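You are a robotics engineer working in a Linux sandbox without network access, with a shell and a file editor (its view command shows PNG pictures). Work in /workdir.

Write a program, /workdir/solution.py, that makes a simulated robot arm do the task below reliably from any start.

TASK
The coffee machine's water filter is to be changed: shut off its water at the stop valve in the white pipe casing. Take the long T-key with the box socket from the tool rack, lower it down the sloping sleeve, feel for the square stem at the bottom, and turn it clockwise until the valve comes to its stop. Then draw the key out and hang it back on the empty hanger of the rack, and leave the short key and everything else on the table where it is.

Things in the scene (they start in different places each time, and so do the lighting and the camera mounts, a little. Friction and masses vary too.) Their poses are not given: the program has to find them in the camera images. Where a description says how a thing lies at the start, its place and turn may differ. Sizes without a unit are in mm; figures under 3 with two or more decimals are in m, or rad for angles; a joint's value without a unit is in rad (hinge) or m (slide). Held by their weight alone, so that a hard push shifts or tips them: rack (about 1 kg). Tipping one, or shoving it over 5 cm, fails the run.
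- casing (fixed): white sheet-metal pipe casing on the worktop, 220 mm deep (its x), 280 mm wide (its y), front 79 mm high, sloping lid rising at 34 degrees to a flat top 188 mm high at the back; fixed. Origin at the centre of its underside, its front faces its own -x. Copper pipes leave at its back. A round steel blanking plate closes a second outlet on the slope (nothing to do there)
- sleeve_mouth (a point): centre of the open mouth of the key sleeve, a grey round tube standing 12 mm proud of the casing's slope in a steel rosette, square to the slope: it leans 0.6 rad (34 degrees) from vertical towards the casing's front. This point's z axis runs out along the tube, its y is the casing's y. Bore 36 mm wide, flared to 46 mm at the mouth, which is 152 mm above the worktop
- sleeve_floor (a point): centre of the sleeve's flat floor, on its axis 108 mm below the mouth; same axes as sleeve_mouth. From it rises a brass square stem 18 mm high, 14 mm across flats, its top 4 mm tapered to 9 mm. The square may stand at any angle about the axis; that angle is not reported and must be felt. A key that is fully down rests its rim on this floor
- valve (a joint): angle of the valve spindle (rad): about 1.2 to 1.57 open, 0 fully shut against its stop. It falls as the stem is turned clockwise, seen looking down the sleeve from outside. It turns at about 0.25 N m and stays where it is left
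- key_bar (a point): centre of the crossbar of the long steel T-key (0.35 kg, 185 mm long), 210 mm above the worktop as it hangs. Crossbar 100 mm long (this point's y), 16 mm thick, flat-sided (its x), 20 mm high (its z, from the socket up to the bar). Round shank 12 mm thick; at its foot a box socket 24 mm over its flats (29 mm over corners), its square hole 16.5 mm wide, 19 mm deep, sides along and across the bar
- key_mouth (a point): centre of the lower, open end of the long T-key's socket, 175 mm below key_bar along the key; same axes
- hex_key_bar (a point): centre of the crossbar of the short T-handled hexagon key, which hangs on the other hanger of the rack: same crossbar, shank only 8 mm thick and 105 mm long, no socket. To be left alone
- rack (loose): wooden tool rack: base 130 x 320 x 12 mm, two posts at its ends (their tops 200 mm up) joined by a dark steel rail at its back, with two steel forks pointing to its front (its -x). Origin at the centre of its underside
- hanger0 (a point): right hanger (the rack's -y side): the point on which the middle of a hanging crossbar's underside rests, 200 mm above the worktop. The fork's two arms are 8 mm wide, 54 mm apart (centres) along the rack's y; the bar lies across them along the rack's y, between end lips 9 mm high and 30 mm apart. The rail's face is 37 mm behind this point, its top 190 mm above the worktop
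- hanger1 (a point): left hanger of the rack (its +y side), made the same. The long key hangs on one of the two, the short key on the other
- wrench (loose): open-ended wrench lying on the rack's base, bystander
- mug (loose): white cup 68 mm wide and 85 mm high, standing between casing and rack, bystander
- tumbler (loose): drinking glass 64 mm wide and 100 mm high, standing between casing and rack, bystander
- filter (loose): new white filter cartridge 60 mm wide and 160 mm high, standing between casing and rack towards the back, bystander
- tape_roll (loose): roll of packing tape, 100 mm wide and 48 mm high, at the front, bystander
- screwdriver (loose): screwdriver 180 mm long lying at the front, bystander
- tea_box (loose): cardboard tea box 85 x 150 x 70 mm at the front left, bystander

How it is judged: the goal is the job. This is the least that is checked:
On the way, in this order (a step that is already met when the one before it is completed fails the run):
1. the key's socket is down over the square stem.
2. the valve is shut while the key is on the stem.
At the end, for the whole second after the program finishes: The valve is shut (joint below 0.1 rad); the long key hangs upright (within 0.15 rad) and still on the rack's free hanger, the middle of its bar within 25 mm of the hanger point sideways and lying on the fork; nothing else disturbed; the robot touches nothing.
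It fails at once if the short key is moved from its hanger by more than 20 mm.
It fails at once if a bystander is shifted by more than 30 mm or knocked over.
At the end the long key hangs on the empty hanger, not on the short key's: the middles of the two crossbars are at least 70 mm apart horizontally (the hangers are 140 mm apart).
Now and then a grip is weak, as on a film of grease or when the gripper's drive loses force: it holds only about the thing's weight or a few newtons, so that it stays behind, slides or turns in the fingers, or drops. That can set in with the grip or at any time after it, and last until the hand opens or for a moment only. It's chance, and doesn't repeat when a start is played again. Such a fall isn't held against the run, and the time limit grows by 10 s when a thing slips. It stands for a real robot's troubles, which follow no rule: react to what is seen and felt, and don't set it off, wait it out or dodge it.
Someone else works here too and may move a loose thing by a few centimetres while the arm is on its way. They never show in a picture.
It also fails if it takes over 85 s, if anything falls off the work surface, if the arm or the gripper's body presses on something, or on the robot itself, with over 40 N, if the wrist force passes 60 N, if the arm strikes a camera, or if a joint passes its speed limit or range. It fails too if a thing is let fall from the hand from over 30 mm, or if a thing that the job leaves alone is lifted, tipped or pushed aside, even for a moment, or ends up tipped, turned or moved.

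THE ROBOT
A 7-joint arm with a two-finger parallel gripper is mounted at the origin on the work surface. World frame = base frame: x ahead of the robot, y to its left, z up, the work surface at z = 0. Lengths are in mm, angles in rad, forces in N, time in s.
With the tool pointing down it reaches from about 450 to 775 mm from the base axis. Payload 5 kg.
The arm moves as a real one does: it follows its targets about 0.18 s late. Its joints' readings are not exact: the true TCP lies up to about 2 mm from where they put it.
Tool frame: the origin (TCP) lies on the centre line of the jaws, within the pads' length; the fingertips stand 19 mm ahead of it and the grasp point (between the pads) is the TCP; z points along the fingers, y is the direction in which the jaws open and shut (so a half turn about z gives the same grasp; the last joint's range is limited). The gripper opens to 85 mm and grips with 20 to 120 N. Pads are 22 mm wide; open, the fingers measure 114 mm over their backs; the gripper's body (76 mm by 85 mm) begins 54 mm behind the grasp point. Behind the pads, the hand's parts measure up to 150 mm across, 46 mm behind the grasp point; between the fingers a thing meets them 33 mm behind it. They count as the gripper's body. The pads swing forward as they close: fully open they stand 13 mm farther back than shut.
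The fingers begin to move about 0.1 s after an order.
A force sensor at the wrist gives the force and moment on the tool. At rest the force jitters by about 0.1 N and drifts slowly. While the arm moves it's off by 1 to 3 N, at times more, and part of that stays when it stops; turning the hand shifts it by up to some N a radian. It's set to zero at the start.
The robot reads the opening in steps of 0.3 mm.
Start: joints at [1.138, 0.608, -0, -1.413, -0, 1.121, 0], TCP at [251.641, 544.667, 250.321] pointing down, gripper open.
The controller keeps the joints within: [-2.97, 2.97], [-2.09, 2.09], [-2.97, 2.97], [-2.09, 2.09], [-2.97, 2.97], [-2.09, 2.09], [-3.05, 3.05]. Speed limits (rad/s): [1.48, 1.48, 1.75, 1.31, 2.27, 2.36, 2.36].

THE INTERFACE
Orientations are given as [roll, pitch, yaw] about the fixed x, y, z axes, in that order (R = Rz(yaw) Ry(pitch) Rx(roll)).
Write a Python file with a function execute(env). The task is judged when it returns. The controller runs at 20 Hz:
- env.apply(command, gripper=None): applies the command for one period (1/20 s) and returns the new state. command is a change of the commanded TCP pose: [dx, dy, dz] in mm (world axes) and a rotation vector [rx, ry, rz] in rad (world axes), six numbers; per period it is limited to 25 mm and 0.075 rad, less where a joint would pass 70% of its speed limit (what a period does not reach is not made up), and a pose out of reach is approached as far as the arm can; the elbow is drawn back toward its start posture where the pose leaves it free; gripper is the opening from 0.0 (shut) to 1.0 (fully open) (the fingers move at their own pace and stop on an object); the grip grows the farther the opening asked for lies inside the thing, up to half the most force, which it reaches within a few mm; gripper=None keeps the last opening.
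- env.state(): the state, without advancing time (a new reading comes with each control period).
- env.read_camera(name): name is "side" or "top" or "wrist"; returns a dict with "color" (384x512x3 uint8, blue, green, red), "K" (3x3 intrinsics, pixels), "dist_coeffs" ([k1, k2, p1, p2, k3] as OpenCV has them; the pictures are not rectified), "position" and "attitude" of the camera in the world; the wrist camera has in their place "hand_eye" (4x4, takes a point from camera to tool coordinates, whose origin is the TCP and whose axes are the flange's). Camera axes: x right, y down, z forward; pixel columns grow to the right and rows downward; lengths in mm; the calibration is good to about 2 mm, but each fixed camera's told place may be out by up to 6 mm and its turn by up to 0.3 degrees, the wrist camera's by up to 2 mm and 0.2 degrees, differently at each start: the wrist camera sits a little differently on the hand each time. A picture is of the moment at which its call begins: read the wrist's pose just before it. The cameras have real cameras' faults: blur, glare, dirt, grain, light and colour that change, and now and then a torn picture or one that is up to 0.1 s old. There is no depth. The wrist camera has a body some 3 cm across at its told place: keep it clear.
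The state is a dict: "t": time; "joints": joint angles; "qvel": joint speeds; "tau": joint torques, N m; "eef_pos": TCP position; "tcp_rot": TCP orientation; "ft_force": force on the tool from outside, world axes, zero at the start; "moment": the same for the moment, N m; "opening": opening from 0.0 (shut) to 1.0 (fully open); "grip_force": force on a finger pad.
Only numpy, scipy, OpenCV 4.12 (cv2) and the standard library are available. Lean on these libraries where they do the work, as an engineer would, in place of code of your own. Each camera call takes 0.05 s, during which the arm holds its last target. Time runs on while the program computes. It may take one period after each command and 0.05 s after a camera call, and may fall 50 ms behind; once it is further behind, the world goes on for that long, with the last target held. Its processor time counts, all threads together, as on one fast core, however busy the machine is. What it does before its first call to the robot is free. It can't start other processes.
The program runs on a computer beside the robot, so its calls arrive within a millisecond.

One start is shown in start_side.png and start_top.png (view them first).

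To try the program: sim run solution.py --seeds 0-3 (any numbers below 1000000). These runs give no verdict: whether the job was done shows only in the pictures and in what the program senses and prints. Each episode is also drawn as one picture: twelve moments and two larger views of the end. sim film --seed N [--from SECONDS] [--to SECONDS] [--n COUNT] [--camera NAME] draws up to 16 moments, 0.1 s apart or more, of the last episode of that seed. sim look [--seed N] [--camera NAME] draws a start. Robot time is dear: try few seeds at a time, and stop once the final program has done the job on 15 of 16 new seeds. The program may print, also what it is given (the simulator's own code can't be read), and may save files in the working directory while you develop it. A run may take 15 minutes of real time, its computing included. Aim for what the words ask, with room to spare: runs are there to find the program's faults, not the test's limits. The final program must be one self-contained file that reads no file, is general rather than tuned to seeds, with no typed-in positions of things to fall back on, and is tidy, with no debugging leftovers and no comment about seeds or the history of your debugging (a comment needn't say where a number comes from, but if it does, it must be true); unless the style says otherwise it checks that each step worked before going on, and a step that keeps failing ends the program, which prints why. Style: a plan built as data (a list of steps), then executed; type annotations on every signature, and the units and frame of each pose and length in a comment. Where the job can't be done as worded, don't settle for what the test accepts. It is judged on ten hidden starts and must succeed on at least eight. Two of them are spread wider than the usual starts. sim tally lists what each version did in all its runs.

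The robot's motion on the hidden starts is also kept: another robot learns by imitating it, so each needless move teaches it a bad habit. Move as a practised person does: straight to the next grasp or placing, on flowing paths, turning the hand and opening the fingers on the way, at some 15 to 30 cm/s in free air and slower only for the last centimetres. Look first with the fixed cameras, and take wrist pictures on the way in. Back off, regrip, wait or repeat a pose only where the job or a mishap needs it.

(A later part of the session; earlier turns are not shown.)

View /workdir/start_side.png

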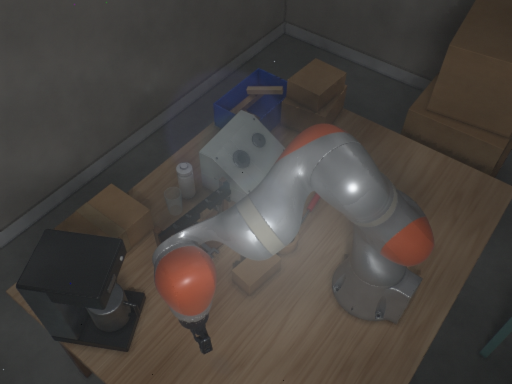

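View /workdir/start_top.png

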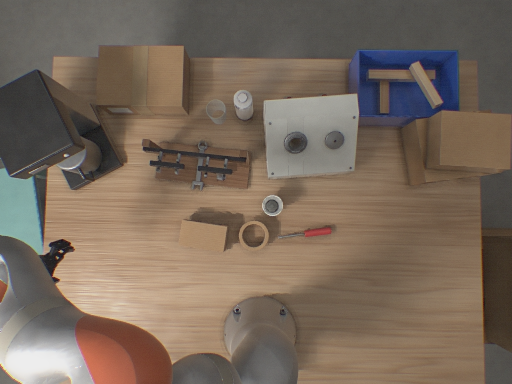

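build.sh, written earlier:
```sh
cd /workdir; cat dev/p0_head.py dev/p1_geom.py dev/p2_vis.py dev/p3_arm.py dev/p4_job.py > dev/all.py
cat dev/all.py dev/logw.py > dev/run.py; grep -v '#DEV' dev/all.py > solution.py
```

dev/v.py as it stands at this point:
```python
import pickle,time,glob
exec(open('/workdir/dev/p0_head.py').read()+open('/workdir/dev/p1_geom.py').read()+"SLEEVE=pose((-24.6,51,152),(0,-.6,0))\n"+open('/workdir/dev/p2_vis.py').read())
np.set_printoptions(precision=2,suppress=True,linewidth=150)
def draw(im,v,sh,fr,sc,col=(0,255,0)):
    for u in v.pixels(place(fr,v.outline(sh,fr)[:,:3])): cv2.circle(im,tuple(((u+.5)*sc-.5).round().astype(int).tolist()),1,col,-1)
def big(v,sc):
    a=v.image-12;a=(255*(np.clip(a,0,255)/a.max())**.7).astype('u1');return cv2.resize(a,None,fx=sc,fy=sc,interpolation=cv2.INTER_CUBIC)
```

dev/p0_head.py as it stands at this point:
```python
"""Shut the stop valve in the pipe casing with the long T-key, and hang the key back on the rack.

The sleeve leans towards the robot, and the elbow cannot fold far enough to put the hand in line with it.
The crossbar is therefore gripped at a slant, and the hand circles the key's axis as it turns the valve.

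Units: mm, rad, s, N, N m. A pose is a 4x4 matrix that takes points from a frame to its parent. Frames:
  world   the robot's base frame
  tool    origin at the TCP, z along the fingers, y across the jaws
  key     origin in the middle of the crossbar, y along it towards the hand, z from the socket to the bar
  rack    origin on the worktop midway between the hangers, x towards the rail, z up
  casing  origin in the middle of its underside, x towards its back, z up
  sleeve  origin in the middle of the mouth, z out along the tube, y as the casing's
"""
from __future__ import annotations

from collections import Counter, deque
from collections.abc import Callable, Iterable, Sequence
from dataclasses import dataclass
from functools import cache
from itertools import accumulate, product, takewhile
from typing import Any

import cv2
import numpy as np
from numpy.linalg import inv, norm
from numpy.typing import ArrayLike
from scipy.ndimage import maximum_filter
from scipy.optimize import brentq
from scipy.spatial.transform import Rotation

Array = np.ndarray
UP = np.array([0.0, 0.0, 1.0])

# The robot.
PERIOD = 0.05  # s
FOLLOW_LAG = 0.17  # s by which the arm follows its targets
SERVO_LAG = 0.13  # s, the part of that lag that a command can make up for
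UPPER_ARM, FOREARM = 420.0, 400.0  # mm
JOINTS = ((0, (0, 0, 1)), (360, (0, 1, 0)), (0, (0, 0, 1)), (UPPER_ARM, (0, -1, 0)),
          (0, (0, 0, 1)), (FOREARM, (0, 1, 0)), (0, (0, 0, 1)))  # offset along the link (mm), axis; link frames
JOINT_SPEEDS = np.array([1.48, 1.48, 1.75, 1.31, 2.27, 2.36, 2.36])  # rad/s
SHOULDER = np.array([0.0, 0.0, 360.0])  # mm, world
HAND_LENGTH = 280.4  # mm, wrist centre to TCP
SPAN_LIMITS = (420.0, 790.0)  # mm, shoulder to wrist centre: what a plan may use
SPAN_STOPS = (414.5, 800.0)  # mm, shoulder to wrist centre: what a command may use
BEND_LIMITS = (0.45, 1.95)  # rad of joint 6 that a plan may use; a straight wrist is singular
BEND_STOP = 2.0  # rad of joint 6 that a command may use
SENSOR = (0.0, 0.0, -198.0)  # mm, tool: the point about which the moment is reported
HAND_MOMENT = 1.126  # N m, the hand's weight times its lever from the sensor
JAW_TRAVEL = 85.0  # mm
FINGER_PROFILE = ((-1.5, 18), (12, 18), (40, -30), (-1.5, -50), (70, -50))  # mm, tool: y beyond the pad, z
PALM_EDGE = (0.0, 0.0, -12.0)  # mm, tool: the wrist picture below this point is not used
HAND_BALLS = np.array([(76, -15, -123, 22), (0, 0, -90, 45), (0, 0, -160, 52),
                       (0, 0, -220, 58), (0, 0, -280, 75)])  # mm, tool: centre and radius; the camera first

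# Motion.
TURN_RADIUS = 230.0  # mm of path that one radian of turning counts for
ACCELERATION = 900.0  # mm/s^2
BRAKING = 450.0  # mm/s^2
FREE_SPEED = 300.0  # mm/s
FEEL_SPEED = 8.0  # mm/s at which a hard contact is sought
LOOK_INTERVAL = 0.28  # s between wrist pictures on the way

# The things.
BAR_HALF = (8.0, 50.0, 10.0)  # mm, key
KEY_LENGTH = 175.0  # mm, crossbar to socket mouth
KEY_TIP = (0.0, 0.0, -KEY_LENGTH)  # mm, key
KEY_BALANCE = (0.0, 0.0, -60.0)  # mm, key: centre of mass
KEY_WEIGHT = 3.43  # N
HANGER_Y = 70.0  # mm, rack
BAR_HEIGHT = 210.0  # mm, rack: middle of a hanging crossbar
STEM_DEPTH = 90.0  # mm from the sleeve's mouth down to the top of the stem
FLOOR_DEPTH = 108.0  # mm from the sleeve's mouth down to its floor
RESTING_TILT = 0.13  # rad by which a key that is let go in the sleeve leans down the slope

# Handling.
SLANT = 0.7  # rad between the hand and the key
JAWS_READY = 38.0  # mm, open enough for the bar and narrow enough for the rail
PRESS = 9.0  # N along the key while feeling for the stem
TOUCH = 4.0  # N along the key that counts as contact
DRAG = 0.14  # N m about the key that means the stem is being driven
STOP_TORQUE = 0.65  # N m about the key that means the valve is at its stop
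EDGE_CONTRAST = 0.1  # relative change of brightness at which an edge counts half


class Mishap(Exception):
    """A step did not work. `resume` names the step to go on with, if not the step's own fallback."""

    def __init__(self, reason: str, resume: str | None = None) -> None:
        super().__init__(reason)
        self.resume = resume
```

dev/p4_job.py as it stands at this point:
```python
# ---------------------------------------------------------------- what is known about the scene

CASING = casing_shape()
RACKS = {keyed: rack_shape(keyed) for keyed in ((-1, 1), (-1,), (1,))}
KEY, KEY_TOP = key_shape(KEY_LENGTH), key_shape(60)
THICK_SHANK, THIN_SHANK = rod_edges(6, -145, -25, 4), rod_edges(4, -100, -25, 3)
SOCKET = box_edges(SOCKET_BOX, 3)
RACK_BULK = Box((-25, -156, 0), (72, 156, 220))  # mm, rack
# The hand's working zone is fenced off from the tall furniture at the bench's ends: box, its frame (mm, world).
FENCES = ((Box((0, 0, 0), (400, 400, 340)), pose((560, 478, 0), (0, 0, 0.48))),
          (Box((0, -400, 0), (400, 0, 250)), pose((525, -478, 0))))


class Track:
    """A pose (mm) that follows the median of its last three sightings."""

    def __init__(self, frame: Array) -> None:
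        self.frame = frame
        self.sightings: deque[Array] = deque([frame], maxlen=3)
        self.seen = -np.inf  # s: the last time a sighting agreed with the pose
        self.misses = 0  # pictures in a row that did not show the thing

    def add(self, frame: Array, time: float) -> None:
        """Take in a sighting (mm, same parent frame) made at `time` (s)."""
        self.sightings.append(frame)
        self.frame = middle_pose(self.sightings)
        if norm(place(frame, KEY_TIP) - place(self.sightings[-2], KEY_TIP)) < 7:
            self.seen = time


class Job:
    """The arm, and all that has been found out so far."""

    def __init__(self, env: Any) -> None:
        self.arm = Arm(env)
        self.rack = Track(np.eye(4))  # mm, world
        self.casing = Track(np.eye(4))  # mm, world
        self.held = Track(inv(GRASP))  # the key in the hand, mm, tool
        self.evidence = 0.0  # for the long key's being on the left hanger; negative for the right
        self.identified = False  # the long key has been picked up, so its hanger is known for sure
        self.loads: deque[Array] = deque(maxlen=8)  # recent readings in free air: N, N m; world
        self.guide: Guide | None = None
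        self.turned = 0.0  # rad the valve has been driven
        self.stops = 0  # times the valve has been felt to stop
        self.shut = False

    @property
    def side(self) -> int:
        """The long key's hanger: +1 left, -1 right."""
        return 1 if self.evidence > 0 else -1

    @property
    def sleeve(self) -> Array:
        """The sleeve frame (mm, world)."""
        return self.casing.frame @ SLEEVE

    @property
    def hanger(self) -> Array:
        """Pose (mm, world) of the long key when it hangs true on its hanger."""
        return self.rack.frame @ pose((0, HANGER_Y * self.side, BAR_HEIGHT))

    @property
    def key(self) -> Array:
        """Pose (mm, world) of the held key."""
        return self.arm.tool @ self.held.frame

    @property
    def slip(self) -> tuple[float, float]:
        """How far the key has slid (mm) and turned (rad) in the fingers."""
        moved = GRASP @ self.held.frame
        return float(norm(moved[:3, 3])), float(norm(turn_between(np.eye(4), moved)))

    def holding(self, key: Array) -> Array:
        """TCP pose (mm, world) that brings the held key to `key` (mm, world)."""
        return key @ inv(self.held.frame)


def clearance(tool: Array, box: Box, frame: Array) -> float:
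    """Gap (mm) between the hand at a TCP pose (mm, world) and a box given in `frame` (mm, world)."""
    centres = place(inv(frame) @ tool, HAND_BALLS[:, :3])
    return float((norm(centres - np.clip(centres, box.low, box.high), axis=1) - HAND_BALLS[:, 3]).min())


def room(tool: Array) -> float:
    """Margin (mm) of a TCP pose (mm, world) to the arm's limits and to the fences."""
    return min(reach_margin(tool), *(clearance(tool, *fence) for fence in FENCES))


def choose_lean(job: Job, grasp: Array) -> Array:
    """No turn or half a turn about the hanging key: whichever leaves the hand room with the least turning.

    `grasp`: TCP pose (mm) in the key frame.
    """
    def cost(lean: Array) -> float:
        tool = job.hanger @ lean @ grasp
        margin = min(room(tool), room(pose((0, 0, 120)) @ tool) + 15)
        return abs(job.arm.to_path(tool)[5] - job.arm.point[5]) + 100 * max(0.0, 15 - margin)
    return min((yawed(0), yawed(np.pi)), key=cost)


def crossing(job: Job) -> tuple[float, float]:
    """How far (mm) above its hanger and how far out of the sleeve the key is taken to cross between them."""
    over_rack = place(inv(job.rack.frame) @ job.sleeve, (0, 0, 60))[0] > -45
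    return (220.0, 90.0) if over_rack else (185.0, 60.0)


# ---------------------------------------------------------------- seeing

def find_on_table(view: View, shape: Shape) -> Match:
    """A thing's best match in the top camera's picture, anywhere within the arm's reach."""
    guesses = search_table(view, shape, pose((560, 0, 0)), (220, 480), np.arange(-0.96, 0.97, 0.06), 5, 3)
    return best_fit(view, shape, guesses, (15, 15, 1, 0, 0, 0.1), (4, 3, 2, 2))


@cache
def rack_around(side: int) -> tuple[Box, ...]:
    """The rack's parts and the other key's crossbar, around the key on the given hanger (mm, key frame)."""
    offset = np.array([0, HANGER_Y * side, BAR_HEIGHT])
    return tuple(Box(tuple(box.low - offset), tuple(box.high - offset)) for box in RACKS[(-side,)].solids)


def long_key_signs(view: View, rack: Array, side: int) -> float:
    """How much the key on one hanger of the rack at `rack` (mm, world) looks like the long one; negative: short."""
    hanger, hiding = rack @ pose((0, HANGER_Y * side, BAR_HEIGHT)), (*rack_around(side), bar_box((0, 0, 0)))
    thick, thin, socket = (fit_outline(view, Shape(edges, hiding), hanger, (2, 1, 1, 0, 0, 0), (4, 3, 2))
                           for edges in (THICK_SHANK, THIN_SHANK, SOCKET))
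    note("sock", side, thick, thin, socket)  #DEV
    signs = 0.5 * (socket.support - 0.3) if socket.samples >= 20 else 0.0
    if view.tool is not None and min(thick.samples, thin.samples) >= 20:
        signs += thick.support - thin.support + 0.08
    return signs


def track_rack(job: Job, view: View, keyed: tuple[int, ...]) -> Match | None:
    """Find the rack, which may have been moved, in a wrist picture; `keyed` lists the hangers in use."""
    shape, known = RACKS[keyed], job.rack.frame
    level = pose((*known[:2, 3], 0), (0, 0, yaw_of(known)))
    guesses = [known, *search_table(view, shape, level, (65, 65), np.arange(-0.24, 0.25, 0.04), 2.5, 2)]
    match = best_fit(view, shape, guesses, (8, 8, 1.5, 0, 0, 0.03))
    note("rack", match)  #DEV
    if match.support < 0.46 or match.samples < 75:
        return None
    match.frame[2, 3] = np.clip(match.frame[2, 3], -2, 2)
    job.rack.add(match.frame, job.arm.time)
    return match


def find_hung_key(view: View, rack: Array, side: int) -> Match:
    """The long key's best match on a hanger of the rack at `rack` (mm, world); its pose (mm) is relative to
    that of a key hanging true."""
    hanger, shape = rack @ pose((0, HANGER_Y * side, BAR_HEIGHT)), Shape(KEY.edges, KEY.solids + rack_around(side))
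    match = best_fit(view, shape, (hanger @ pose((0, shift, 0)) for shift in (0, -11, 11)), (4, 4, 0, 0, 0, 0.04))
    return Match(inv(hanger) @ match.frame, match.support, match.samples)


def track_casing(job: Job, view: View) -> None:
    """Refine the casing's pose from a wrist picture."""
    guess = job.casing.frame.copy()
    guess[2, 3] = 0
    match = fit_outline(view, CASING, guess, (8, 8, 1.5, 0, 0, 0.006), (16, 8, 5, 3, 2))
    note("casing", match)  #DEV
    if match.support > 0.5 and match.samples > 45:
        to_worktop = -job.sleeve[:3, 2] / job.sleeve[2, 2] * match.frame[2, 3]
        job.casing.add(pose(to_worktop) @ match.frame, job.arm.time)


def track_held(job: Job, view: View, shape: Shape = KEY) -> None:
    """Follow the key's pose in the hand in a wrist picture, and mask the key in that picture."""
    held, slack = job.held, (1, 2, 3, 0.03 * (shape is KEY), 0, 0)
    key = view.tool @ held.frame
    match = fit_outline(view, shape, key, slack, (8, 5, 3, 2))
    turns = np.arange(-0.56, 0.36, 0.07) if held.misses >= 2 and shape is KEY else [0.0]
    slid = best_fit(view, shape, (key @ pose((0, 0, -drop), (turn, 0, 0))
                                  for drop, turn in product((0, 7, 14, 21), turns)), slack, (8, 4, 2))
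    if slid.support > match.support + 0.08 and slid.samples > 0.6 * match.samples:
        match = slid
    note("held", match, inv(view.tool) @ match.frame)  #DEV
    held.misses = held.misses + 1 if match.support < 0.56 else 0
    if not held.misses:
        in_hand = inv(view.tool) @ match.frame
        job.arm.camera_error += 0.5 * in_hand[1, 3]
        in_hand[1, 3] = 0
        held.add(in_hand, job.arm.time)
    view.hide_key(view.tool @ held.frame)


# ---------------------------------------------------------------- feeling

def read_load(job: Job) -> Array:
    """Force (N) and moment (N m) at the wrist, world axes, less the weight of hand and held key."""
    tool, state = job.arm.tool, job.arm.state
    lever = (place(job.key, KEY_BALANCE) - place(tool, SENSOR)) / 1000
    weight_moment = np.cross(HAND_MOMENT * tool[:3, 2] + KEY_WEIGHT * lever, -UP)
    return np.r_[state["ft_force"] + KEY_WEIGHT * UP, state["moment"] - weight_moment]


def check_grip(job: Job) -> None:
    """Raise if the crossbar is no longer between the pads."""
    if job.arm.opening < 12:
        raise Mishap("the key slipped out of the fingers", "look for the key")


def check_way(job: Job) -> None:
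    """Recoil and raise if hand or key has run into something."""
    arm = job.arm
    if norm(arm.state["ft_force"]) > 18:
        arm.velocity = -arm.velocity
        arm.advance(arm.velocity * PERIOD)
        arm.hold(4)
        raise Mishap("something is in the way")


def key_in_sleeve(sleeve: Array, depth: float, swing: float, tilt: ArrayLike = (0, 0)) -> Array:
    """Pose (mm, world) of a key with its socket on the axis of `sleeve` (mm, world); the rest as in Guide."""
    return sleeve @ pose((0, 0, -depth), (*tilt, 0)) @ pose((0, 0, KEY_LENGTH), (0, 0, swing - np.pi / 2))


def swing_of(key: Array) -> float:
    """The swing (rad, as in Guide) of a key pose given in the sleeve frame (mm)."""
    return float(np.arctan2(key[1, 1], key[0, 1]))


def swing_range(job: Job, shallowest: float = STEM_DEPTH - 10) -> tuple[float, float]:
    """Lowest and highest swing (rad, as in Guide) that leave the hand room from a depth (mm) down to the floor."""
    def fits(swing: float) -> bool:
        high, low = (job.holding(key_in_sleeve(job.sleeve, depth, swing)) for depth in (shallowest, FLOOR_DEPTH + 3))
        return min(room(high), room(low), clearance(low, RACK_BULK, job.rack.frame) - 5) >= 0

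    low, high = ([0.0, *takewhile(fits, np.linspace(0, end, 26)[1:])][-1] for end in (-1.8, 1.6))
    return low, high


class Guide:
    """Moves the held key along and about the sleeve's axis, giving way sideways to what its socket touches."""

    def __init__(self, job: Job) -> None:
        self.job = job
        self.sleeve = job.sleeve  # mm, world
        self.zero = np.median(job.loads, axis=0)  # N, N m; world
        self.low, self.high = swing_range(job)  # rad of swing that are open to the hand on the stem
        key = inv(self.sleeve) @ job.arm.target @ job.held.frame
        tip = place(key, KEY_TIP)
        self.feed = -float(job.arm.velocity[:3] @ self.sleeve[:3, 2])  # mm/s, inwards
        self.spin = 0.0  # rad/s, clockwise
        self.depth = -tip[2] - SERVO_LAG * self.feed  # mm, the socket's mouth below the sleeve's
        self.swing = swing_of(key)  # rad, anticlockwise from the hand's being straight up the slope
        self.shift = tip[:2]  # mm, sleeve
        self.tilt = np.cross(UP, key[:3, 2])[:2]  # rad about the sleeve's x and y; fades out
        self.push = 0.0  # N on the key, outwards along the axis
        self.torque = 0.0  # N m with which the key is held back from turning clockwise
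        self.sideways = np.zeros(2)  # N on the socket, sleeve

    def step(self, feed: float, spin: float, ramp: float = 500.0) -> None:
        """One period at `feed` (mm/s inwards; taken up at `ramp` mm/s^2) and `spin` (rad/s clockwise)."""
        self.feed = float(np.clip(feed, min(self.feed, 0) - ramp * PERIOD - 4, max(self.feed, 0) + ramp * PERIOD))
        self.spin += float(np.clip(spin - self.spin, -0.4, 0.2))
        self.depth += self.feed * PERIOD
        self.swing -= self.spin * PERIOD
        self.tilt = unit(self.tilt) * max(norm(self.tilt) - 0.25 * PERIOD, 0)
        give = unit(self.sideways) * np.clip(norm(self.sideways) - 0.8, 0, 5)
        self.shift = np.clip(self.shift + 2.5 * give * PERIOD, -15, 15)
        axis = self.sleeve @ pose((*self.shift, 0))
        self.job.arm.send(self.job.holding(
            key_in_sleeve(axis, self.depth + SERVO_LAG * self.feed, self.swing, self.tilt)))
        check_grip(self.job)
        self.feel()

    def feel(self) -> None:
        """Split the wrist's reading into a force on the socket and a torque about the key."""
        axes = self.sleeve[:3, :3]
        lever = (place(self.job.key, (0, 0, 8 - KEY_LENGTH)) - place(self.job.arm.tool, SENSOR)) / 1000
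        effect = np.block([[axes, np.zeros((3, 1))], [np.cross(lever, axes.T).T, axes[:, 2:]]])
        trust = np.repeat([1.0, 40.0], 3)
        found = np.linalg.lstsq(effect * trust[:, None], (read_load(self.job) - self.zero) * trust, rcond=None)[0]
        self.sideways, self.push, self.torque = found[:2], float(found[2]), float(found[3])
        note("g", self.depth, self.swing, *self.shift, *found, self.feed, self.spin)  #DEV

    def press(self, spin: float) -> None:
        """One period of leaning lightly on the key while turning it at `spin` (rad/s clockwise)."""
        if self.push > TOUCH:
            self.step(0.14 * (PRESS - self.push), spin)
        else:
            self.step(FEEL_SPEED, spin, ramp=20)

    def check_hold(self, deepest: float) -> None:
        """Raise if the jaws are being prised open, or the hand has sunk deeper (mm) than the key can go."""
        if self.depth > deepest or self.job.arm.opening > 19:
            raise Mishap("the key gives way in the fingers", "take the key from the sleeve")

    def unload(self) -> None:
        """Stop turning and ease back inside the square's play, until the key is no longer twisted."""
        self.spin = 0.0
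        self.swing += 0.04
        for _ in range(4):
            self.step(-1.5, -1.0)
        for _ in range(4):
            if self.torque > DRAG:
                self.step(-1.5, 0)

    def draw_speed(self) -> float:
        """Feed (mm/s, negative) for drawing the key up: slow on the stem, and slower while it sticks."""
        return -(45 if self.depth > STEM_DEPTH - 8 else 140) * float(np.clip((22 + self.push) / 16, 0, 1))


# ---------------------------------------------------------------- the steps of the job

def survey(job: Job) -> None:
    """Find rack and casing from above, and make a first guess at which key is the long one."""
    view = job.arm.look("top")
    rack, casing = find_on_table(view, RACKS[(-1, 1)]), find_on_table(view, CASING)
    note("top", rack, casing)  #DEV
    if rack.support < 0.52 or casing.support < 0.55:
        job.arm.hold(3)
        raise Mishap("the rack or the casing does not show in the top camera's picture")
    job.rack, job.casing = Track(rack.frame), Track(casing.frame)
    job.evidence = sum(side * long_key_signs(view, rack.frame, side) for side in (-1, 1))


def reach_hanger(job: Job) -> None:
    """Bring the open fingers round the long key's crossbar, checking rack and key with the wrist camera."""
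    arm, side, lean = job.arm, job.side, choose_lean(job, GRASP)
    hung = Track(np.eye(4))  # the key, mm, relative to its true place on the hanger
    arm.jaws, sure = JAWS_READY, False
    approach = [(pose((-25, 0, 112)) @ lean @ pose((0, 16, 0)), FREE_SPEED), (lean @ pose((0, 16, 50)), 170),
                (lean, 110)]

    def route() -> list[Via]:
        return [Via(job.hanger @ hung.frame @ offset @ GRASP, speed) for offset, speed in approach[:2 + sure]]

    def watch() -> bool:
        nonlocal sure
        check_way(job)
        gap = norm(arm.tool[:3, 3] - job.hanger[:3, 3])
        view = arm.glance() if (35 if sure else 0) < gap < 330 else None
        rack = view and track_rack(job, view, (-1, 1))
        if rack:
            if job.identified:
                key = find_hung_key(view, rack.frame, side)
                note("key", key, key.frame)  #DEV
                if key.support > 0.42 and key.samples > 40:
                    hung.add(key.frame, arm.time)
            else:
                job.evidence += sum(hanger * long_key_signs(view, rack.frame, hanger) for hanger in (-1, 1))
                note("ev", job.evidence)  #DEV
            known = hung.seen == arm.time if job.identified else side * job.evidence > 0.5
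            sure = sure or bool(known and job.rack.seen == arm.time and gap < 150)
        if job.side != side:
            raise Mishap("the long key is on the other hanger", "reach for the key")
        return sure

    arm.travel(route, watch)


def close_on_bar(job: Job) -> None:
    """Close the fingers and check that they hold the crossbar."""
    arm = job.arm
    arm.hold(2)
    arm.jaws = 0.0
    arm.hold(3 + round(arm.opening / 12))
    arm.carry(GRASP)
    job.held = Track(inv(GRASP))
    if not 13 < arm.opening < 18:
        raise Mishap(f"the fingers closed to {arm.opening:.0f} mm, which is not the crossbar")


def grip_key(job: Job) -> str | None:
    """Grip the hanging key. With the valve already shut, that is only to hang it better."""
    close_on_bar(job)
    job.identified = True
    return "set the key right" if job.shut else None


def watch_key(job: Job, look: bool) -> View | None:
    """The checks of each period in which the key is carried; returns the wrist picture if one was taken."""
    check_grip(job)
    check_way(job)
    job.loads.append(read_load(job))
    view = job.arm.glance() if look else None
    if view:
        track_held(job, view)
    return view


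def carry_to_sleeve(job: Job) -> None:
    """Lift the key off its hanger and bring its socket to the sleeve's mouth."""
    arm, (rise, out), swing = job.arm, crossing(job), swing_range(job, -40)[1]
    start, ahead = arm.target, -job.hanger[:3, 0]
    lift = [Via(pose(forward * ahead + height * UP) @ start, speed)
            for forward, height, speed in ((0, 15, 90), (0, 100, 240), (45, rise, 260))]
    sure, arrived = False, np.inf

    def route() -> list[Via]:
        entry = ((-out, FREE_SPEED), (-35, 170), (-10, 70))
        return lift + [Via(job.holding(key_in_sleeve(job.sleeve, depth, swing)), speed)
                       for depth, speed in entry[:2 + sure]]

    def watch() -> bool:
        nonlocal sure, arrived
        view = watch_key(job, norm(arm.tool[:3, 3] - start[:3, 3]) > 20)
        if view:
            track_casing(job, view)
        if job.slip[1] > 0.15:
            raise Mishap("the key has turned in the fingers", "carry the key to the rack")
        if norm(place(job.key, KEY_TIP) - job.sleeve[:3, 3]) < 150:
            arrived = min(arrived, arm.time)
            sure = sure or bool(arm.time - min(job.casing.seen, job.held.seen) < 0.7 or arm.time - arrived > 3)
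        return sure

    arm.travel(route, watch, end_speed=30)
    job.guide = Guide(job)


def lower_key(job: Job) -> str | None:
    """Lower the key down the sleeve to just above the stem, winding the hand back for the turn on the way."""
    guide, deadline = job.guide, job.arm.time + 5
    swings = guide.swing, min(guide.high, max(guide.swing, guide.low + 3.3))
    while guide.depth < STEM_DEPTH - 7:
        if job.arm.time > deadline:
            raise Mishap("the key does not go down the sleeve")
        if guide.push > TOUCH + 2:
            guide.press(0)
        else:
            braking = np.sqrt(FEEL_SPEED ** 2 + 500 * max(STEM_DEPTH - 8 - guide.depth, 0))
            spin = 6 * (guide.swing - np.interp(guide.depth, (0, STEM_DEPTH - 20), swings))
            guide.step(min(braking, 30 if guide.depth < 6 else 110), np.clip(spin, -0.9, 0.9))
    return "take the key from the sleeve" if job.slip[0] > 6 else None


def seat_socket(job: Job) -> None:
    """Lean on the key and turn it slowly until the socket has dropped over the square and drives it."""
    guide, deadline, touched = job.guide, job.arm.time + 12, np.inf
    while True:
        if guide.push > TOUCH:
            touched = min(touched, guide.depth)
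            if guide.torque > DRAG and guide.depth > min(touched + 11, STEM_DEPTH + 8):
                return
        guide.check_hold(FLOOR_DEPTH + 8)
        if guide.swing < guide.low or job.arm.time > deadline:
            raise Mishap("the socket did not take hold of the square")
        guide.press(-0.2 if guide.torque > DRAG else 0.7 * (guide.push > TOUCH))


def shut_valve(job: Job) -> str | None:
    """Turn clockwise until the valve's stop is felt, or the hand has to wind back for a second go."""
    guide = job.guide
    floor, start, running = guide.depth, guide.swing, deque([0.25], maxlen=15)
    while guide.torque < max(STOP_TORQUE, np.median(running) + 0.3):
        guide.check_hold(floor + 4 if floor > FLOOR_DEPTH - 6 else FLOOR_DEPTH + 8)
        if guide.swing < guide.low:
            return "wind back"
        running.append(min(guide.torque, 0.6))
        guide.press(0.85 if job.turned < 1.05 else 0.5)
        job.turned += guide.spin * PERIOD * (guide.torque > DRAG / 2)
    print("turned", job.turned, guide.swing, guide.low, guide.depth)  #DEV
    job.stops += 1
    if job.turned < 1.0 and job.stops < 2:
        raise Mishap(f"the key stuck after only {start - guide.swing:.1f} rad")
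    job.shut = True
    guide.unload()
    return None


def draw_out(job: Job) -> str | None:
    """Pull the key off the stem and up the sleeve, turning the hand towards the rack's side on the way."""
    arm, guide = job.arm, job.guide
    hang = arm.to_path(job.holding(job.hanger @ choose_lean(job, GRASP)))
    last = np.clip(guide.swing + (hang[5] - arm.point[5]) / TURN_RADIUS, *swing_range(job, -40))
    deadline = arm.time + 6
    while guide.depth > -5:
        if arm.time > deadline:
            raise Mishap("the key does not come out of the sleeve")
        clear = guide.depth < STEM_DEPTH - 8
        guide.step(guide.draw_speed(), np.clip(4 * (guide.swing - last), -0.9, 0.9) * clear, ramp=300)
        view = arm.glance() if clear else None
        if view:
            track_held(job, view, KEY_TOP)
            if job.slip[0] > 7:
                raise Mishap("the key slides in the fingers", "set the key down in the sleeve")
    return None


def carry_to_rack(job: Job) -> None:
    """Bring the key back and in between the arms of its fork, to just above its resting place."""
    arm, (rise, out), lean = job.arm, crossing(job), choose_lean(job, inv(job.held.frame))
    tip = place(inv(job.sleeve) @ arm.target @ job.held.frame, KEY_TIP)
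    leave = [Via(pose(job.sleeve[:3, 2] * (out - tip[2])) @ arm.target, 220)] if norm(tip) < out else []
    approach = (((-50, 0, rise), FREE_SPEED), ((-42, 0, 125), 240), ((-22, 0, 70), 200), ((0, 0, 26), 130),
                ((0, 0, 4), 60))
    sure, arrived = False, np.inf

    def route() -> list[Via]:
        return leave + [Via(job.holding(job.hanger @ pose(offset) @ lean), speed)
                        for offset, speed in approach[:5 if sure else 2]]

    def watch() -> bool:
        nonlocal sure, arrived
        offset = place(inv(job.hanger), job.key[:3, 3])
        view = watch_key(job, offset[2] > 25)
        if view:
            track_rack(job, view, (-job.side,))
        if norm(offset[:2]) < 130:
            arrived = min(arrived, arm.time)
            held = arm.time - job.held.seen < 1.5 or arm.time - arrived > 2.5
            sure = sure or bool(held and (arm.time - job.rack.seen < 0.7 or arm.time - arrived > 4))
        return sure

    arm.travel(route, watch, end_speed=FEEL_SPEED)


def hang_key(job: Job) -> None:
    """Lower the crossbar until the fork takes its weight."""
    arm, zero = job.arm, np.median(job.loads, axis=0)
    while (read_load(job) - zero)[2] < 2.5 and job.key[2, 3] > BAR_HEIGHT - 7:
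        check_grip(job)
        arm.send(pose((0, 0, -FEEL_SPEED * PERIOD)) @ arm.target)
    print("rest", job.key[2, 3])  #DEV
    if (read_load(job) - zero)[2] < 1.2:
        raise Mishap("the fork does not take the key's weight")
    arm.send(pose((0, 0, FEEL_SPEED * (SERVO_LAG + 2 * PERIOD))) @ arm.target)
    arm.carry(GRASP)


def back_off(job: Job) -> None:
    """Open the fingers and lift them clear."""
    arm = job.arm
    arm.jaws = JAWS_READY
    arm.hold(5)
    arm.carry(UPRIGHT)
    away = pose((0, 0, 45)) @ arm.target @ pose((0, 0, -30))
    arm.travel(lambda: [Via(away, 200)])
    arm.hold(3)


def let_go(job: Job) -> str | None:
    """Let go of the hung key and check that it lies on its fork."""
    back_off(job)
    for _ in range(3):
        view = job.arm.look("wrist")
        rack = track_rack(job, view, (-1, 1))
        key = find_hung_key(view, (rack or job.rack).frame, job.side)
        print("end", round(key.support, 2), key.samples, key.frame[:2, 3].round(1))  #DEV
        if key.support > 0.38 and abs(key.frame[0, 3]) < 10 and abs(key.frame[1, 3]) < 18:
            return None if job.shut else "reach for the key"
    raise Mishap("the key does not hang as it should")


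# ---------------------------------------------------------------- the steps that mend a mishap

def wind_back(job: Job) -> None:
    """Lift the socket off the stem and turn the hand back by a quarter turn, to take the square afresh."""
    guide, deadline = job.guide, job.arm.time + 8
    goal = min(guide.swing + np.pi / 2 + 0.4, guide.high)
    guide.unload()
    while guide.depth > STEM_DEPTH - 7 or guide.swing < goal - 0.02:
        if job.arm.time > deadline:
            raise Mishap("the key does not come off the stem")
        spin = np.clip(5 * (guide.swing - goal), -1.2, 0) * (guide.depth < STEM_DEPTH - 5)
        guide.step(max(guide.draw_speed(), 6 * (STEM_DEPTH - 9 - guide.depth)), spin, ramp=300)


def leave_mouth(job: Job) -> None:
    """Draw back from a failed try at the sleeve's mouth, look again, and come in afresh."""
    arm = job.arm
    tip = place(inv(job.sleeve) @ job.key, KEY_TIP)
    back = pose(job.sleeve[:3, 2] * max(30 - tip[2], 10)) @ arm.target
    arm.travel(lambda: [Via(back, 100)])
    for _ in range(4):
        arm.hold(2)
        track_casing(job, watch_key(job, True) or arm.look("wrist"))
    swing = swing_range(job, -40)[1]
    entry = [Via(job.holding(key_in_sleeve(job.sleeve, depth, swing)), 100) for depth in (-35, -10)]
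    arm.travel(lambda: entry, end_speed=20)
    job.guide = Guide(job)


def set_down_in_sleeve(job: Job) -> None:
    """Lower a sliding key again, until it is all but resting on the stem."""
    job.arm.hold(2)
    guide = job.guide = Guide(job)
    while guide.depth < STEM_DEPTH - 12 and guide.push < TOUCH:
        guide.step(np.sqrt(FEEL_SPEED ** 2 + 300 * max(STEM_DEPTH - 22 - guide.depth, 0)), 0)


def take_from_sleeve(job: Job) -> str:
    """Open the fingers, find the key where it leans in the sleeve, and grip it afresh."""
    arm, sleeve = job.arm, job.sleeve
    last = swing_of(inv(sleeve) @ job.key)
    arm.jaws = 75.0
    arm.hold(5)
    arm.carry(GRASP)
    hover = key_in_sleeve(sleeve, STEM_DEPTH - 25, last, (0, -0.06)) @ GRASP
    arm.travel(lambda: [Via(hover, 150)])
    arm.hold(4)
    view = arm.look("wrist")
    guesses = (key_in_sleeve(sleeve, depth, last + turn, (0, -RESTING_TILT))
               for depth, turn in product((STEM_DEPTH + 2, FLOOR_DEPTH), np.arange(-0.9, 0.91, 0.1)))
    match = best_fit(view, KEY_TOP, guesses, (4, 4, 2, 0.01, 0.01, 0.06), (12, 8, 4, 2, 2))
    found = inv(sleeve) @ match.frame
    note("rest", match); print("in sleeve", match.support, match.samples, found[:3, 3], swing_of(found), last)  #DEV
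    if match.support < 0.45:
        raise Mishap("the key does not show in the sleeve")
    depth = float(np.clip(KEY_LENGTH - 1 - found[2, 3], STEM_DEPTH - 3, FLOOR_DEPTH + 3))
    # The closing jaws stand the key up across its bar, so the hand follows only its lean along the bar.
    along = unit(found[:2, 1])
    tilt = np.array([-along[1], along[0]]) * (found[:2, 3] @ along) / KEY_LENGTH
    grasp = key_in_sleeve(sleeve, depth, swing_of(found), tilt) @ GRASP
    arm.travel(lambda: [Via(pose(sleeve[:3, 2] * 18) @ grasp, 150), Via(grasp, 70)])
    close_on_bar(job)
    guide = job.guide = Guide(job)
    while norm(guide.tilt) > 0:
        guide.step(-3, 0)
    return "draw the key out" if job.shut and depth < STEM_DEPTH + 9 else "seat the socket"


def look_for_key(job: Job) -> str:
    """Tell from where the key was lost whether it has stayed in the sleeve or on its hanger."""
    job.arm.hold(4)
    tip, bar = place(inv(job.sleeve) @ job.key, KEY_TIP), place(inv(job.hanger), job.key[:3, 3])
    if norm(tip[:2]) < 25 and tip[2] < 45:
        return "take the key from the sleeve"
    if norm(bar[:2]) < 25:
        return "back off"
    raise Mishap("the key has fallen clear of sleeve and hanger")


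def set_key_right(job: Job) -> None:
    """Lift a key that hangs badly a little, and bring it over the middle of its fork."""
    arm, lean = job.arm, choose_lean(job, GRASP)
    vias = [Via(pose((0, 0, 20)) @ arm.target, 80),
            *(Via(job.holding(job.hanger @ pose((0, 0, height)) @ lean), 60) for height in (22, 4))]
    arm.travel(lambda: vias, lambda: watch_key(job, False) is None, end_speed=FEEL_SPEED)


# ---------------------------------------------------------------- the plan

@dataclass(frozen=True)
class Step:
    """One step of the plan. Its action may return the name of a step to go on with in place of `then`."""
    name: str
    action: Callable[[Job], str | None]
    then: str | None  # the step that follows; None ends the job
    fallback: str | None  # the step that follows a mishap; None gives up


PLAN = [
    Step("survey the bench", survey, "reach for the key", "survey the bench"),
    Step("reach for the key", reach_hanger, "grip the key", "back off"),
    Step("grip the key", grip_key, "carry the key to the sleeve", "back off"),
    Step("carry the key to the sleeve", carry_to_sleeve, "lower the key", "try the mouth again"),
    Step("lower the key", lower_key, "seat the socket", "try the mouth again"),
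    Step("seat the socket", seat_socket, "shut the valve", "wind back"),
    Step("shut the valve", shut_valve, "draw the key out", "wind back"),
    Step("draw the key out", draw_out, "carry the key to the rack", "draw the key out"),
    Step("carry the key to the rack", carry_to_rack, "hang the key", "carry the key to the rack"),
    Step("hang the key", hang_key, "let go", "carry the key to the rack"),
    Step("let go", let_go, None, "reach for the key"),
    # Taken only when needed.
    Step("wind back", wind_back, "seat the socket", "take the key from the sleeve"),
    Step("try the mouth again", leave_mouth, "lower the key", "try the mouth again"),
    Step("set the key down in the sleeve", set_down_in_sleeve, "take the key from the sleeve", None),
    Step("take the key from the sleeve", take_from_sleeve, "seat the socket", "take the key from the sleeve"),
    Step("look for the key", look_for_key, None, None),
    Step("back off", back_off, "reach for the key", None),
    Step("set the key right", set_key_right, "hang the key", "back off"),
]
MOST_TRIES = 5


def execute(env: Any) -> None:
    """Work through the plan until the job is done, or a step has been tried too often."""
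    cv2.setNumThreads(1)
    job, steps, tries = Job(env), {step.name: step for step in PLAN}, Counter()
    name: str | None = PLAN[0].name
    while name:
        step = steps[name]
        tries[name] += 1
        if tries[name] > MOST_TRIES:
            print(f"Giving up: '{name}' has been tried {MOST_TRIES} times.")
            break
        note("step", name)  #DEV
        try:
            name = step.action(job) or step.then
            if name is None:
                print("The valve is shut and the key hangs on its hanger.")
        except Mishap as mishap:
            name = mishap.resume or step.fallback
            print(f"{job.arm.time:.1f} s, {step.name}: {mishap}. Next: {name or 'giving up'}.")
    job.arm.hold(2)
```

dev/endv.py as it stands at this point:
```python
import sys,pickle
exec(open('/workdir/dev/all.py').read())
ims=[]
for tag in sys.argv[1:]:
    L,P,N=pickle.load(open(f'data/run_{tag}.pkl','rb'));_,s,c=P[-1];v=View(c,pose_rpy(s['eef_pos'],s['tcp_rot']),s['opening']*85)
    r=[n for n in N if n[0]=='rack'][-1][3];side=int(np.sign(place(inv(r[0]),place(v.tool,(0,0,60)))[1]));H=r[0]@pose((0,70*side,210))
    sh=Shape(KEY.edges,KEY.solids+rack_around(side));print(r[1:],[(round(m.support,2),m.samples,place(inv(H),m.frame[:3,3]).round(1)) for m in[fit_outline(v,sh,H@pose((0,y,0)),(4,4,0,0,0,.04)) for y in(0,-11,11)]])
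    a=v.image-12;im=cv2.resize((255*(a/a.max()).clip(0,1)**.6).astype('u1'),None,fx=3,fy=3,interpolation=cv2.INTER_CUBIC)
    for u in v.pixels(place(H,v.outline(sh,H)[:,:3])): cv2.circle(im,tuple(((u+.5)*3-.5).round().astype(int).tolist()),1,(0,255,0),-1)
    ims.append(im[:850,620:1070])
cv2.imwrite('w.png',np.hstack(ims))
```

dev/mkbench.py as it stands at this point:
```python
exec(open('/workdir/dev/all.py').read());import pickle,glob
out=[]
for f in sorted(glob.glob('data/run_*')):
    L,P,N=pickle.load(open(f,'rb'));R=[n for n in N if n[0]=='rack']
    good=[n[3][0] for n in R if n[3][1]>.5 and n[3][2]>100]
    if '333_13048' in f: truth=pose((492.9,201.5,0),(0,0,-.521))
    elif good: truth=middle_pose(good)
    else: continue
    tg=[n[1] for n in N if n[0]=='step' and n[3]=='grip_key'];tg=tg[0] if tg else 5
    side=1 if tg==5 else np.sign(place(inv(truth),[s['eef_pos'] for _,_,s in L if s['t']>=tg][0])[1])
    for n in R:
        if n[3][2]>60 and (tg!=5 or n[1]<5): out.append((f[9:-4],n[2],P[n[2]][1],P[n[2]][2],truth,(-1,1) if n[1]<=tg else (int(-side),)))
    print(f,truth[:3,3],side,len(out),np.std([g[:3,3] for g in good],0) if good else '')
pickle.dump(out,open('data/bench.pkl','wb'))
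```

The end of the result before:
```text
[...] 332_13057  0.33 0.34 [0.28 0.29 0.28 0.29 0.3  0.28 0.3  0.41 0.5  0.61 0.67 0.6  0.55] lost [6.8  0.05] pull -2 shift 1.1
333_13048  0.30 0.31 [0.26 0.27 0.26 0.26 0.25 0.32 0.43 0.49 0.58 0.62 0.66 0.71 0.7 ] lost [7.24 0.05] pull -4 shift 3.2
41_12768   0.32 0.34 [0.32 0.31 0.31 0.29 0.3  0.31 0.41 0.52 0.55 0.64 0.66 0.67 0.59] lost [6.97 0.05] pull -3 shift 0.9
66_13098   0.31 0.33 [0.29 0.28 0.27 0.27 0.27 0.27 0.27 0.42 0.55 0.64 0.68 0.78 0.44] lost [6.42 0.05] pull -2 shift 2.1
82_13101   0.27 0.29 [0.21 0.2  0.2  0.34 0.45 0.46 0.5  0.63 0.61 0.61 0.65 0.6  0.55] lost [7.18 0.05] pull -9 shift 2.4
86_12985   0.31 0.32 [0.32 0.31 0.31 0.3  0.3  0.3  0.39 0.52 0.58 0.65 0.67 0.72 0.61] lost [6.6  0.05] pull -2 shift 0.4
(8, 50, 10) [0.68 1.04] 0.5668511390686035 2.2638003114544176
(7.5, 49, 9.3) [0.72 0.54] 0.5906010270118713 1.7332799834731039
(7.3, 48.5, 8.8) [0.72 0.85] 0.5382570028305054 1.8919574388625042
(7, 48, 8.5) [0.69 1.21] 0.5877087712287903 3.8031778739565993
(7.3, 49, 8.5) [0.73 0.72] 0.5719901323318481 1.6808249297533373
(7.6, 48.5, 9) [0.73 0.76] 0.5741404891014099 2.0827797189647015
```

```bash
cd /workdir; python3 - <<'E'
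exec(open('dev/ed.py').read());R=F('p4_job.py');H=F('p0_head.py')
H("BAR_HALF = (8.0, 50.0, 10.0)  # mm, key","BAR_HALF = (7.5, 49.0, 9.2)  # mm, key: the crossbar's outline, less its rounded edges")
H("STOP_TORQUE = 0.65  # N m about the key that means the valve is at its stop","STOP_RISE = 0.2  # N m above the running torque that means the valve is at its stop")
R("(4, 4, 0, 0, 0, 0.04))","(4, 4, 1, 0, 0.01, 0.04))")
R.between("def seat_socket","def draw_out",'''def seat_socket(job: Job) -> None:
    """Lean on the key and turn it slowly until the socket has dropped to the floor and drives the square."""
    guide, arm = job.guide, job.arm
    deadline, touched, wedged = arm.time + 12, np.inf, -np.inf
    while True:
        down = guide.depth > min(touched + 13, FLOOR_DEPTH - 6) or (guide.depth > FLOOR_DEPTH - 10
                                                                   and arm.time > deadline - 3)
        if guide.push > TOUCH:
            touched = min(touched, guide.depth)
            if down and guide.torque > DRAG:
                return
        guide.check_hold(FLOOR_DEPTH + 8)
        if guide.swing < guide.low or arm.time > deadline:
            raise Mishap("the socket did not take hold of the square")
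        if guide.torque > DRAG and not down and arm.time > wedged + 1.2:
            wedged = arm.time
        if arm.time < wedged + 1.2 and not down:  # caught on the square's corners: ease back and let it sink
            guide.press(-0.5 * (arm.time < wedged + 0.4 and guide.swing < guide.high + 0.03))
        else:
            guide.press(0.7 * (guide.push > TOUCH))


def shut_valve(job: Job) -> str | None:
    """Turn clockwise until the valve's stop is felt, or the hand has to wind back for a second go."""
    guide, floor = job.guide, job.guide.depth
    while guide.torque < np.median(job.drags) + STOP_RISE * (1 if job.turned > LEAST_TURN else 1.6):
        guide.check_hold(floor + 4 if floor > FLOOR_DEPTH - 4 else FLOOR_DEPTH + 8)
        if guide.swing < guide.low:
            return "wind back"
        guide.press(0.85 if job.turned < LEAST_TURN else 0.5)
        if guide.torque > DRAG:
            job.turned += guide.spin * PERIOD
            job.drags.append(min(guide.torque, 0.45))
    print("turned", round(job.turned, 2), round(guide.swing, 2), round(guide.low, 2), round(guide.depth, 1))  #DEV
    job.stops += 1
    if job.turned < LEAST_TURN and job.stops < 2:
        raise Mishap(f"the key stuck after only {job.turned:.1f} rad")
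    job.shut = True
    guide.step(0, 0.5)
    guide.unload()
    return None


''')
R("        self.stops = 0 ","        self.drags = deque([0.3] * 5, maxlen=21)  # N m, recent torques while driving it\n        self.stops = 0 ")
R("    guide.step(0, 0.5)\n","")
R("swings = guide.swing, min(guide.high, max(guide.swing, guide.low + 3.3))","swings = guide.swing, min(guide.high - 0.06, max(guide.swing, guide.low + 3.3))")
R("swing_range(job, -40)[1]","swing_range(job, -40)[1] - 0.06")
R("guide.swing + np.pi / 2 + 0.4, guide.high)","guide.swing + np.pi / 2 + 0.4, guide.high - 0.06)")
H("EDGE_CONTRAST =","LEAST_TURN = 1.0  # rad; a stop that comes sooner than this is doubted\nEDGE_CONTRAST =")
E
sh dev/build.sh; cat > dev/ev.py <<'E'
import pickle,glob,sys
exec(open('/workdir/dev/all.py').read());np.set_printoptions(precision=2,suppress=True,linewidth=200)
for f in sorted(glob.glob('data/run_*')):
    L,P,N=pickle.load(open(f,'rb'));st={n[3]:n[1] for n in N[::-1] if n[0]=='step'};top=[n for n in N if n[0]=='top'][0][3][0]
    tg=st.get('grip the key',99);R=[n for n in N if n[0]=='rack' and n[3][1]>.46 and n[3][2]>=75];a=[n for n in R if n[1]<tg];b=[n for n in R if n[1]>tg]
    H=[GRASP@n[4] for n in N if n[0]=='held' and n[3][1]>.56];ev=[round(n[3],1) for n in N if n[0]=='ev']
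    t=np.array([s['t'] for _,_,s in L]);X=np.array([s['eef_pos'] for _,_,s in L]);v=norm(np.diff(X,axis=0),axis=1)/np.diff(t);t=t[1:]
    seg=lambda a,b,p=.6,q=.5:v[(t>st[a]+p)&(t<st[b]-q)].min() if a in st and b in st else -1
    print(f[9:-4].ljust(10),'top-wr %4.1f ret %4.1f'%(norm(top[:2,3]-a[-1][3][0][:2,3]),norm(a[-1][3][0][:2,3]-b[-1][3][0][:2,3]) if b else -1),'n',len(a),len(b),'held %.1f %.2f'%(max(norm(h[:3,3]) for h in H),max(norm(turn_between(np.eye(4),h)) for h in H)),'minv %3d %3d %3d'%(seg('reach for the key','grip the key',1,.2),seg('carry the key to the sleeve','lower the key'),seg('carry the key to the rack','hang the key')),'gf %.0f'%min(s['grip_force'] for _,_,s in L if tg+1<s['t']<st.get('let go',0) or s['t']==t[-1] and 'let go' not in st),ev)
E
python3 dev/ev.py; sim tally | tail -20
```

```text
-10_13027  top-wr  6.3 ret  1.7 n 3 5 held 6.3 0.12 minv  96 172  35 gf 58 [1.2, 1.6, 2.1]
-64_13017  top-wr  6.8 ret  0.7 n 6 14 held 2.3 0.01 minv 112   8 143 gf 59 [-0.7, -1.7, -2.4, -2.7, -2.9, -3.3]
135_13062  top-wr  4.8 ret  1.9 n 3 11 held 1.4 0.01 minv 105 173 151 gf 58 [-0.9, -1.2, -1.5]
156_13042  top-wr  9.0 ret  1.9 n 5 5 held 1.4 0.01 minv 111  85 120 gf 58 [0.6, 1.3, 2.0, 2.4, 2.8]
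159_12970  top-wr  4.2 ret  0.7 n 6 11 held 1.9 0.01 minv 112 118 127 gf 58 [-0.6, -1.1, -1.8, -2.0, -2.4, -3.0]
165_13057  top-wr  5.7 ret  0.5 n 6 12 held 1.2 0.00 minv 112 170 155 gf 58 [-0.6, -1.0, -1.8, -2.2, -2.7, -3.3]
203_13048  top-wr  7.4 ret  3.1 n 4 9 held 14.2 0.05 minv  79 110 158 gf 59 [0.4, 0.4, 0.9, 1.5]
230_12927  top-wr  2.7 ret  4.5 n 6 6 held 1.6 0.01 minv 114 135 136 gf 58 [-0.5, -0.9, -1.7, -2.2, -2.5, -3.0]
248_12954  top-wr  3.4 ret  1.0 n 3 8 held 2.7 0.03 minv 123 166 125 gf 64 [-0.6, -0.9, -1.2]
281_12897  top-wr  6.6 ret  5.2 n 3 11 held 3.7 0.02 minv 112 150 128 gf 27 [-0.8, -1.0, -1.5]
325_12894  top-wr  7.0 ret  1.1 n 3 9 held 2.6 0.01 minv  24 138 112 gf 59 [-0.3, -0.5, -0.8]
332_13057  top-wr  6.5 ret  0.4 n 6 13 held 1.6 0.00 minv 113 181 141 gf 58 [-0.3, -0.6, -0.9, -1.3, -1.6, -2.2]
333_13048  top-wr  9.6 ret  1.1 n 5 12 held 5.8 0.12 minv   7 101 105 gf 59 [0.1, 0.1, 0.5, 1.2, 1.8]
41_12768   top-wr  3.3 ret  2.0 n 5 5 held 1.4 0.01 minv 113  99  84 gf 58 [1.0, 1.5, 2.2, 2.3, 2.7]
66_13098   top-wr  5.2 ret  0.8 n 4 11 held 8.3 0.01 minv 110 166 135 gf 29 [0.8, 1.5, 1.8, 2.1]
82_13101   top-wr  6.4 ret  1.9 n 5 7 held 1.3 0.01 minv 111 160 123 gf 58 [0.8, 1.4, 2.3, 3.1, 3.7]
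86_12985   top-wr 10.5 ret  2.0 n 5 5 held 2.2 0.01 minv 111  77  40 gf 59 [0.9, 1.2, 1.8, 2.0, 2.3]
version 1, dev/cap0.py: 2 runs, on seeds 0-1; peak wrist force 0 N, highest fall 0 mm, largest shift of a thing to be left alone 0 mm
version 2, dev/ex1.py: 2 runs, on seeds 0-1; peak wrist force 1 N, highest fall 0 mm, largest shift of a thing to be left alone 0 mm
version 3, dev/cap0.py: 24 runs, on seeds 0-23; peak wrist force 0 N, highest fall 0 mm, largest shift of a thing to be left alone 0 mm
version 4, dev/ex2.py: 2 runs, on seeds 0-1; peak wrist force 61 N, highest fall 0 mm, largest shift of a thing to be left alone 0 mm
version 5, dev/run.py: 4 runs, on seeds 0-3; peak wrist force 2 N, highest fall 0 mm, largest shift of a thing to be left alone 0 mm
version 6, dev/run.py: 3 runs, on seeds 0-2; peak wrist force 61 N, highest fall 0 mm, largest shift of a thing to be left alone 39 mm
version 7, dev/run.py: 6 runs, on seeds 2-7; peak wrist force 18 N, highest fall 0 mm, largest shift of a thing to be left alone 0 mm
version 8, dev/run.py: 6 runs, on seeds 2-3,8-11; peak wrist force 22 N, highest fall 0 mm, largest shift of a thing to be left alone 0 mm
version 9, dev/run.py: 12 runs, on seeds 3,12-22; peak wrist force 24 N, highest fall 0 mm, largest shift of a thing to be left alone 0 mm
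The program as it stands hasn't run.
```

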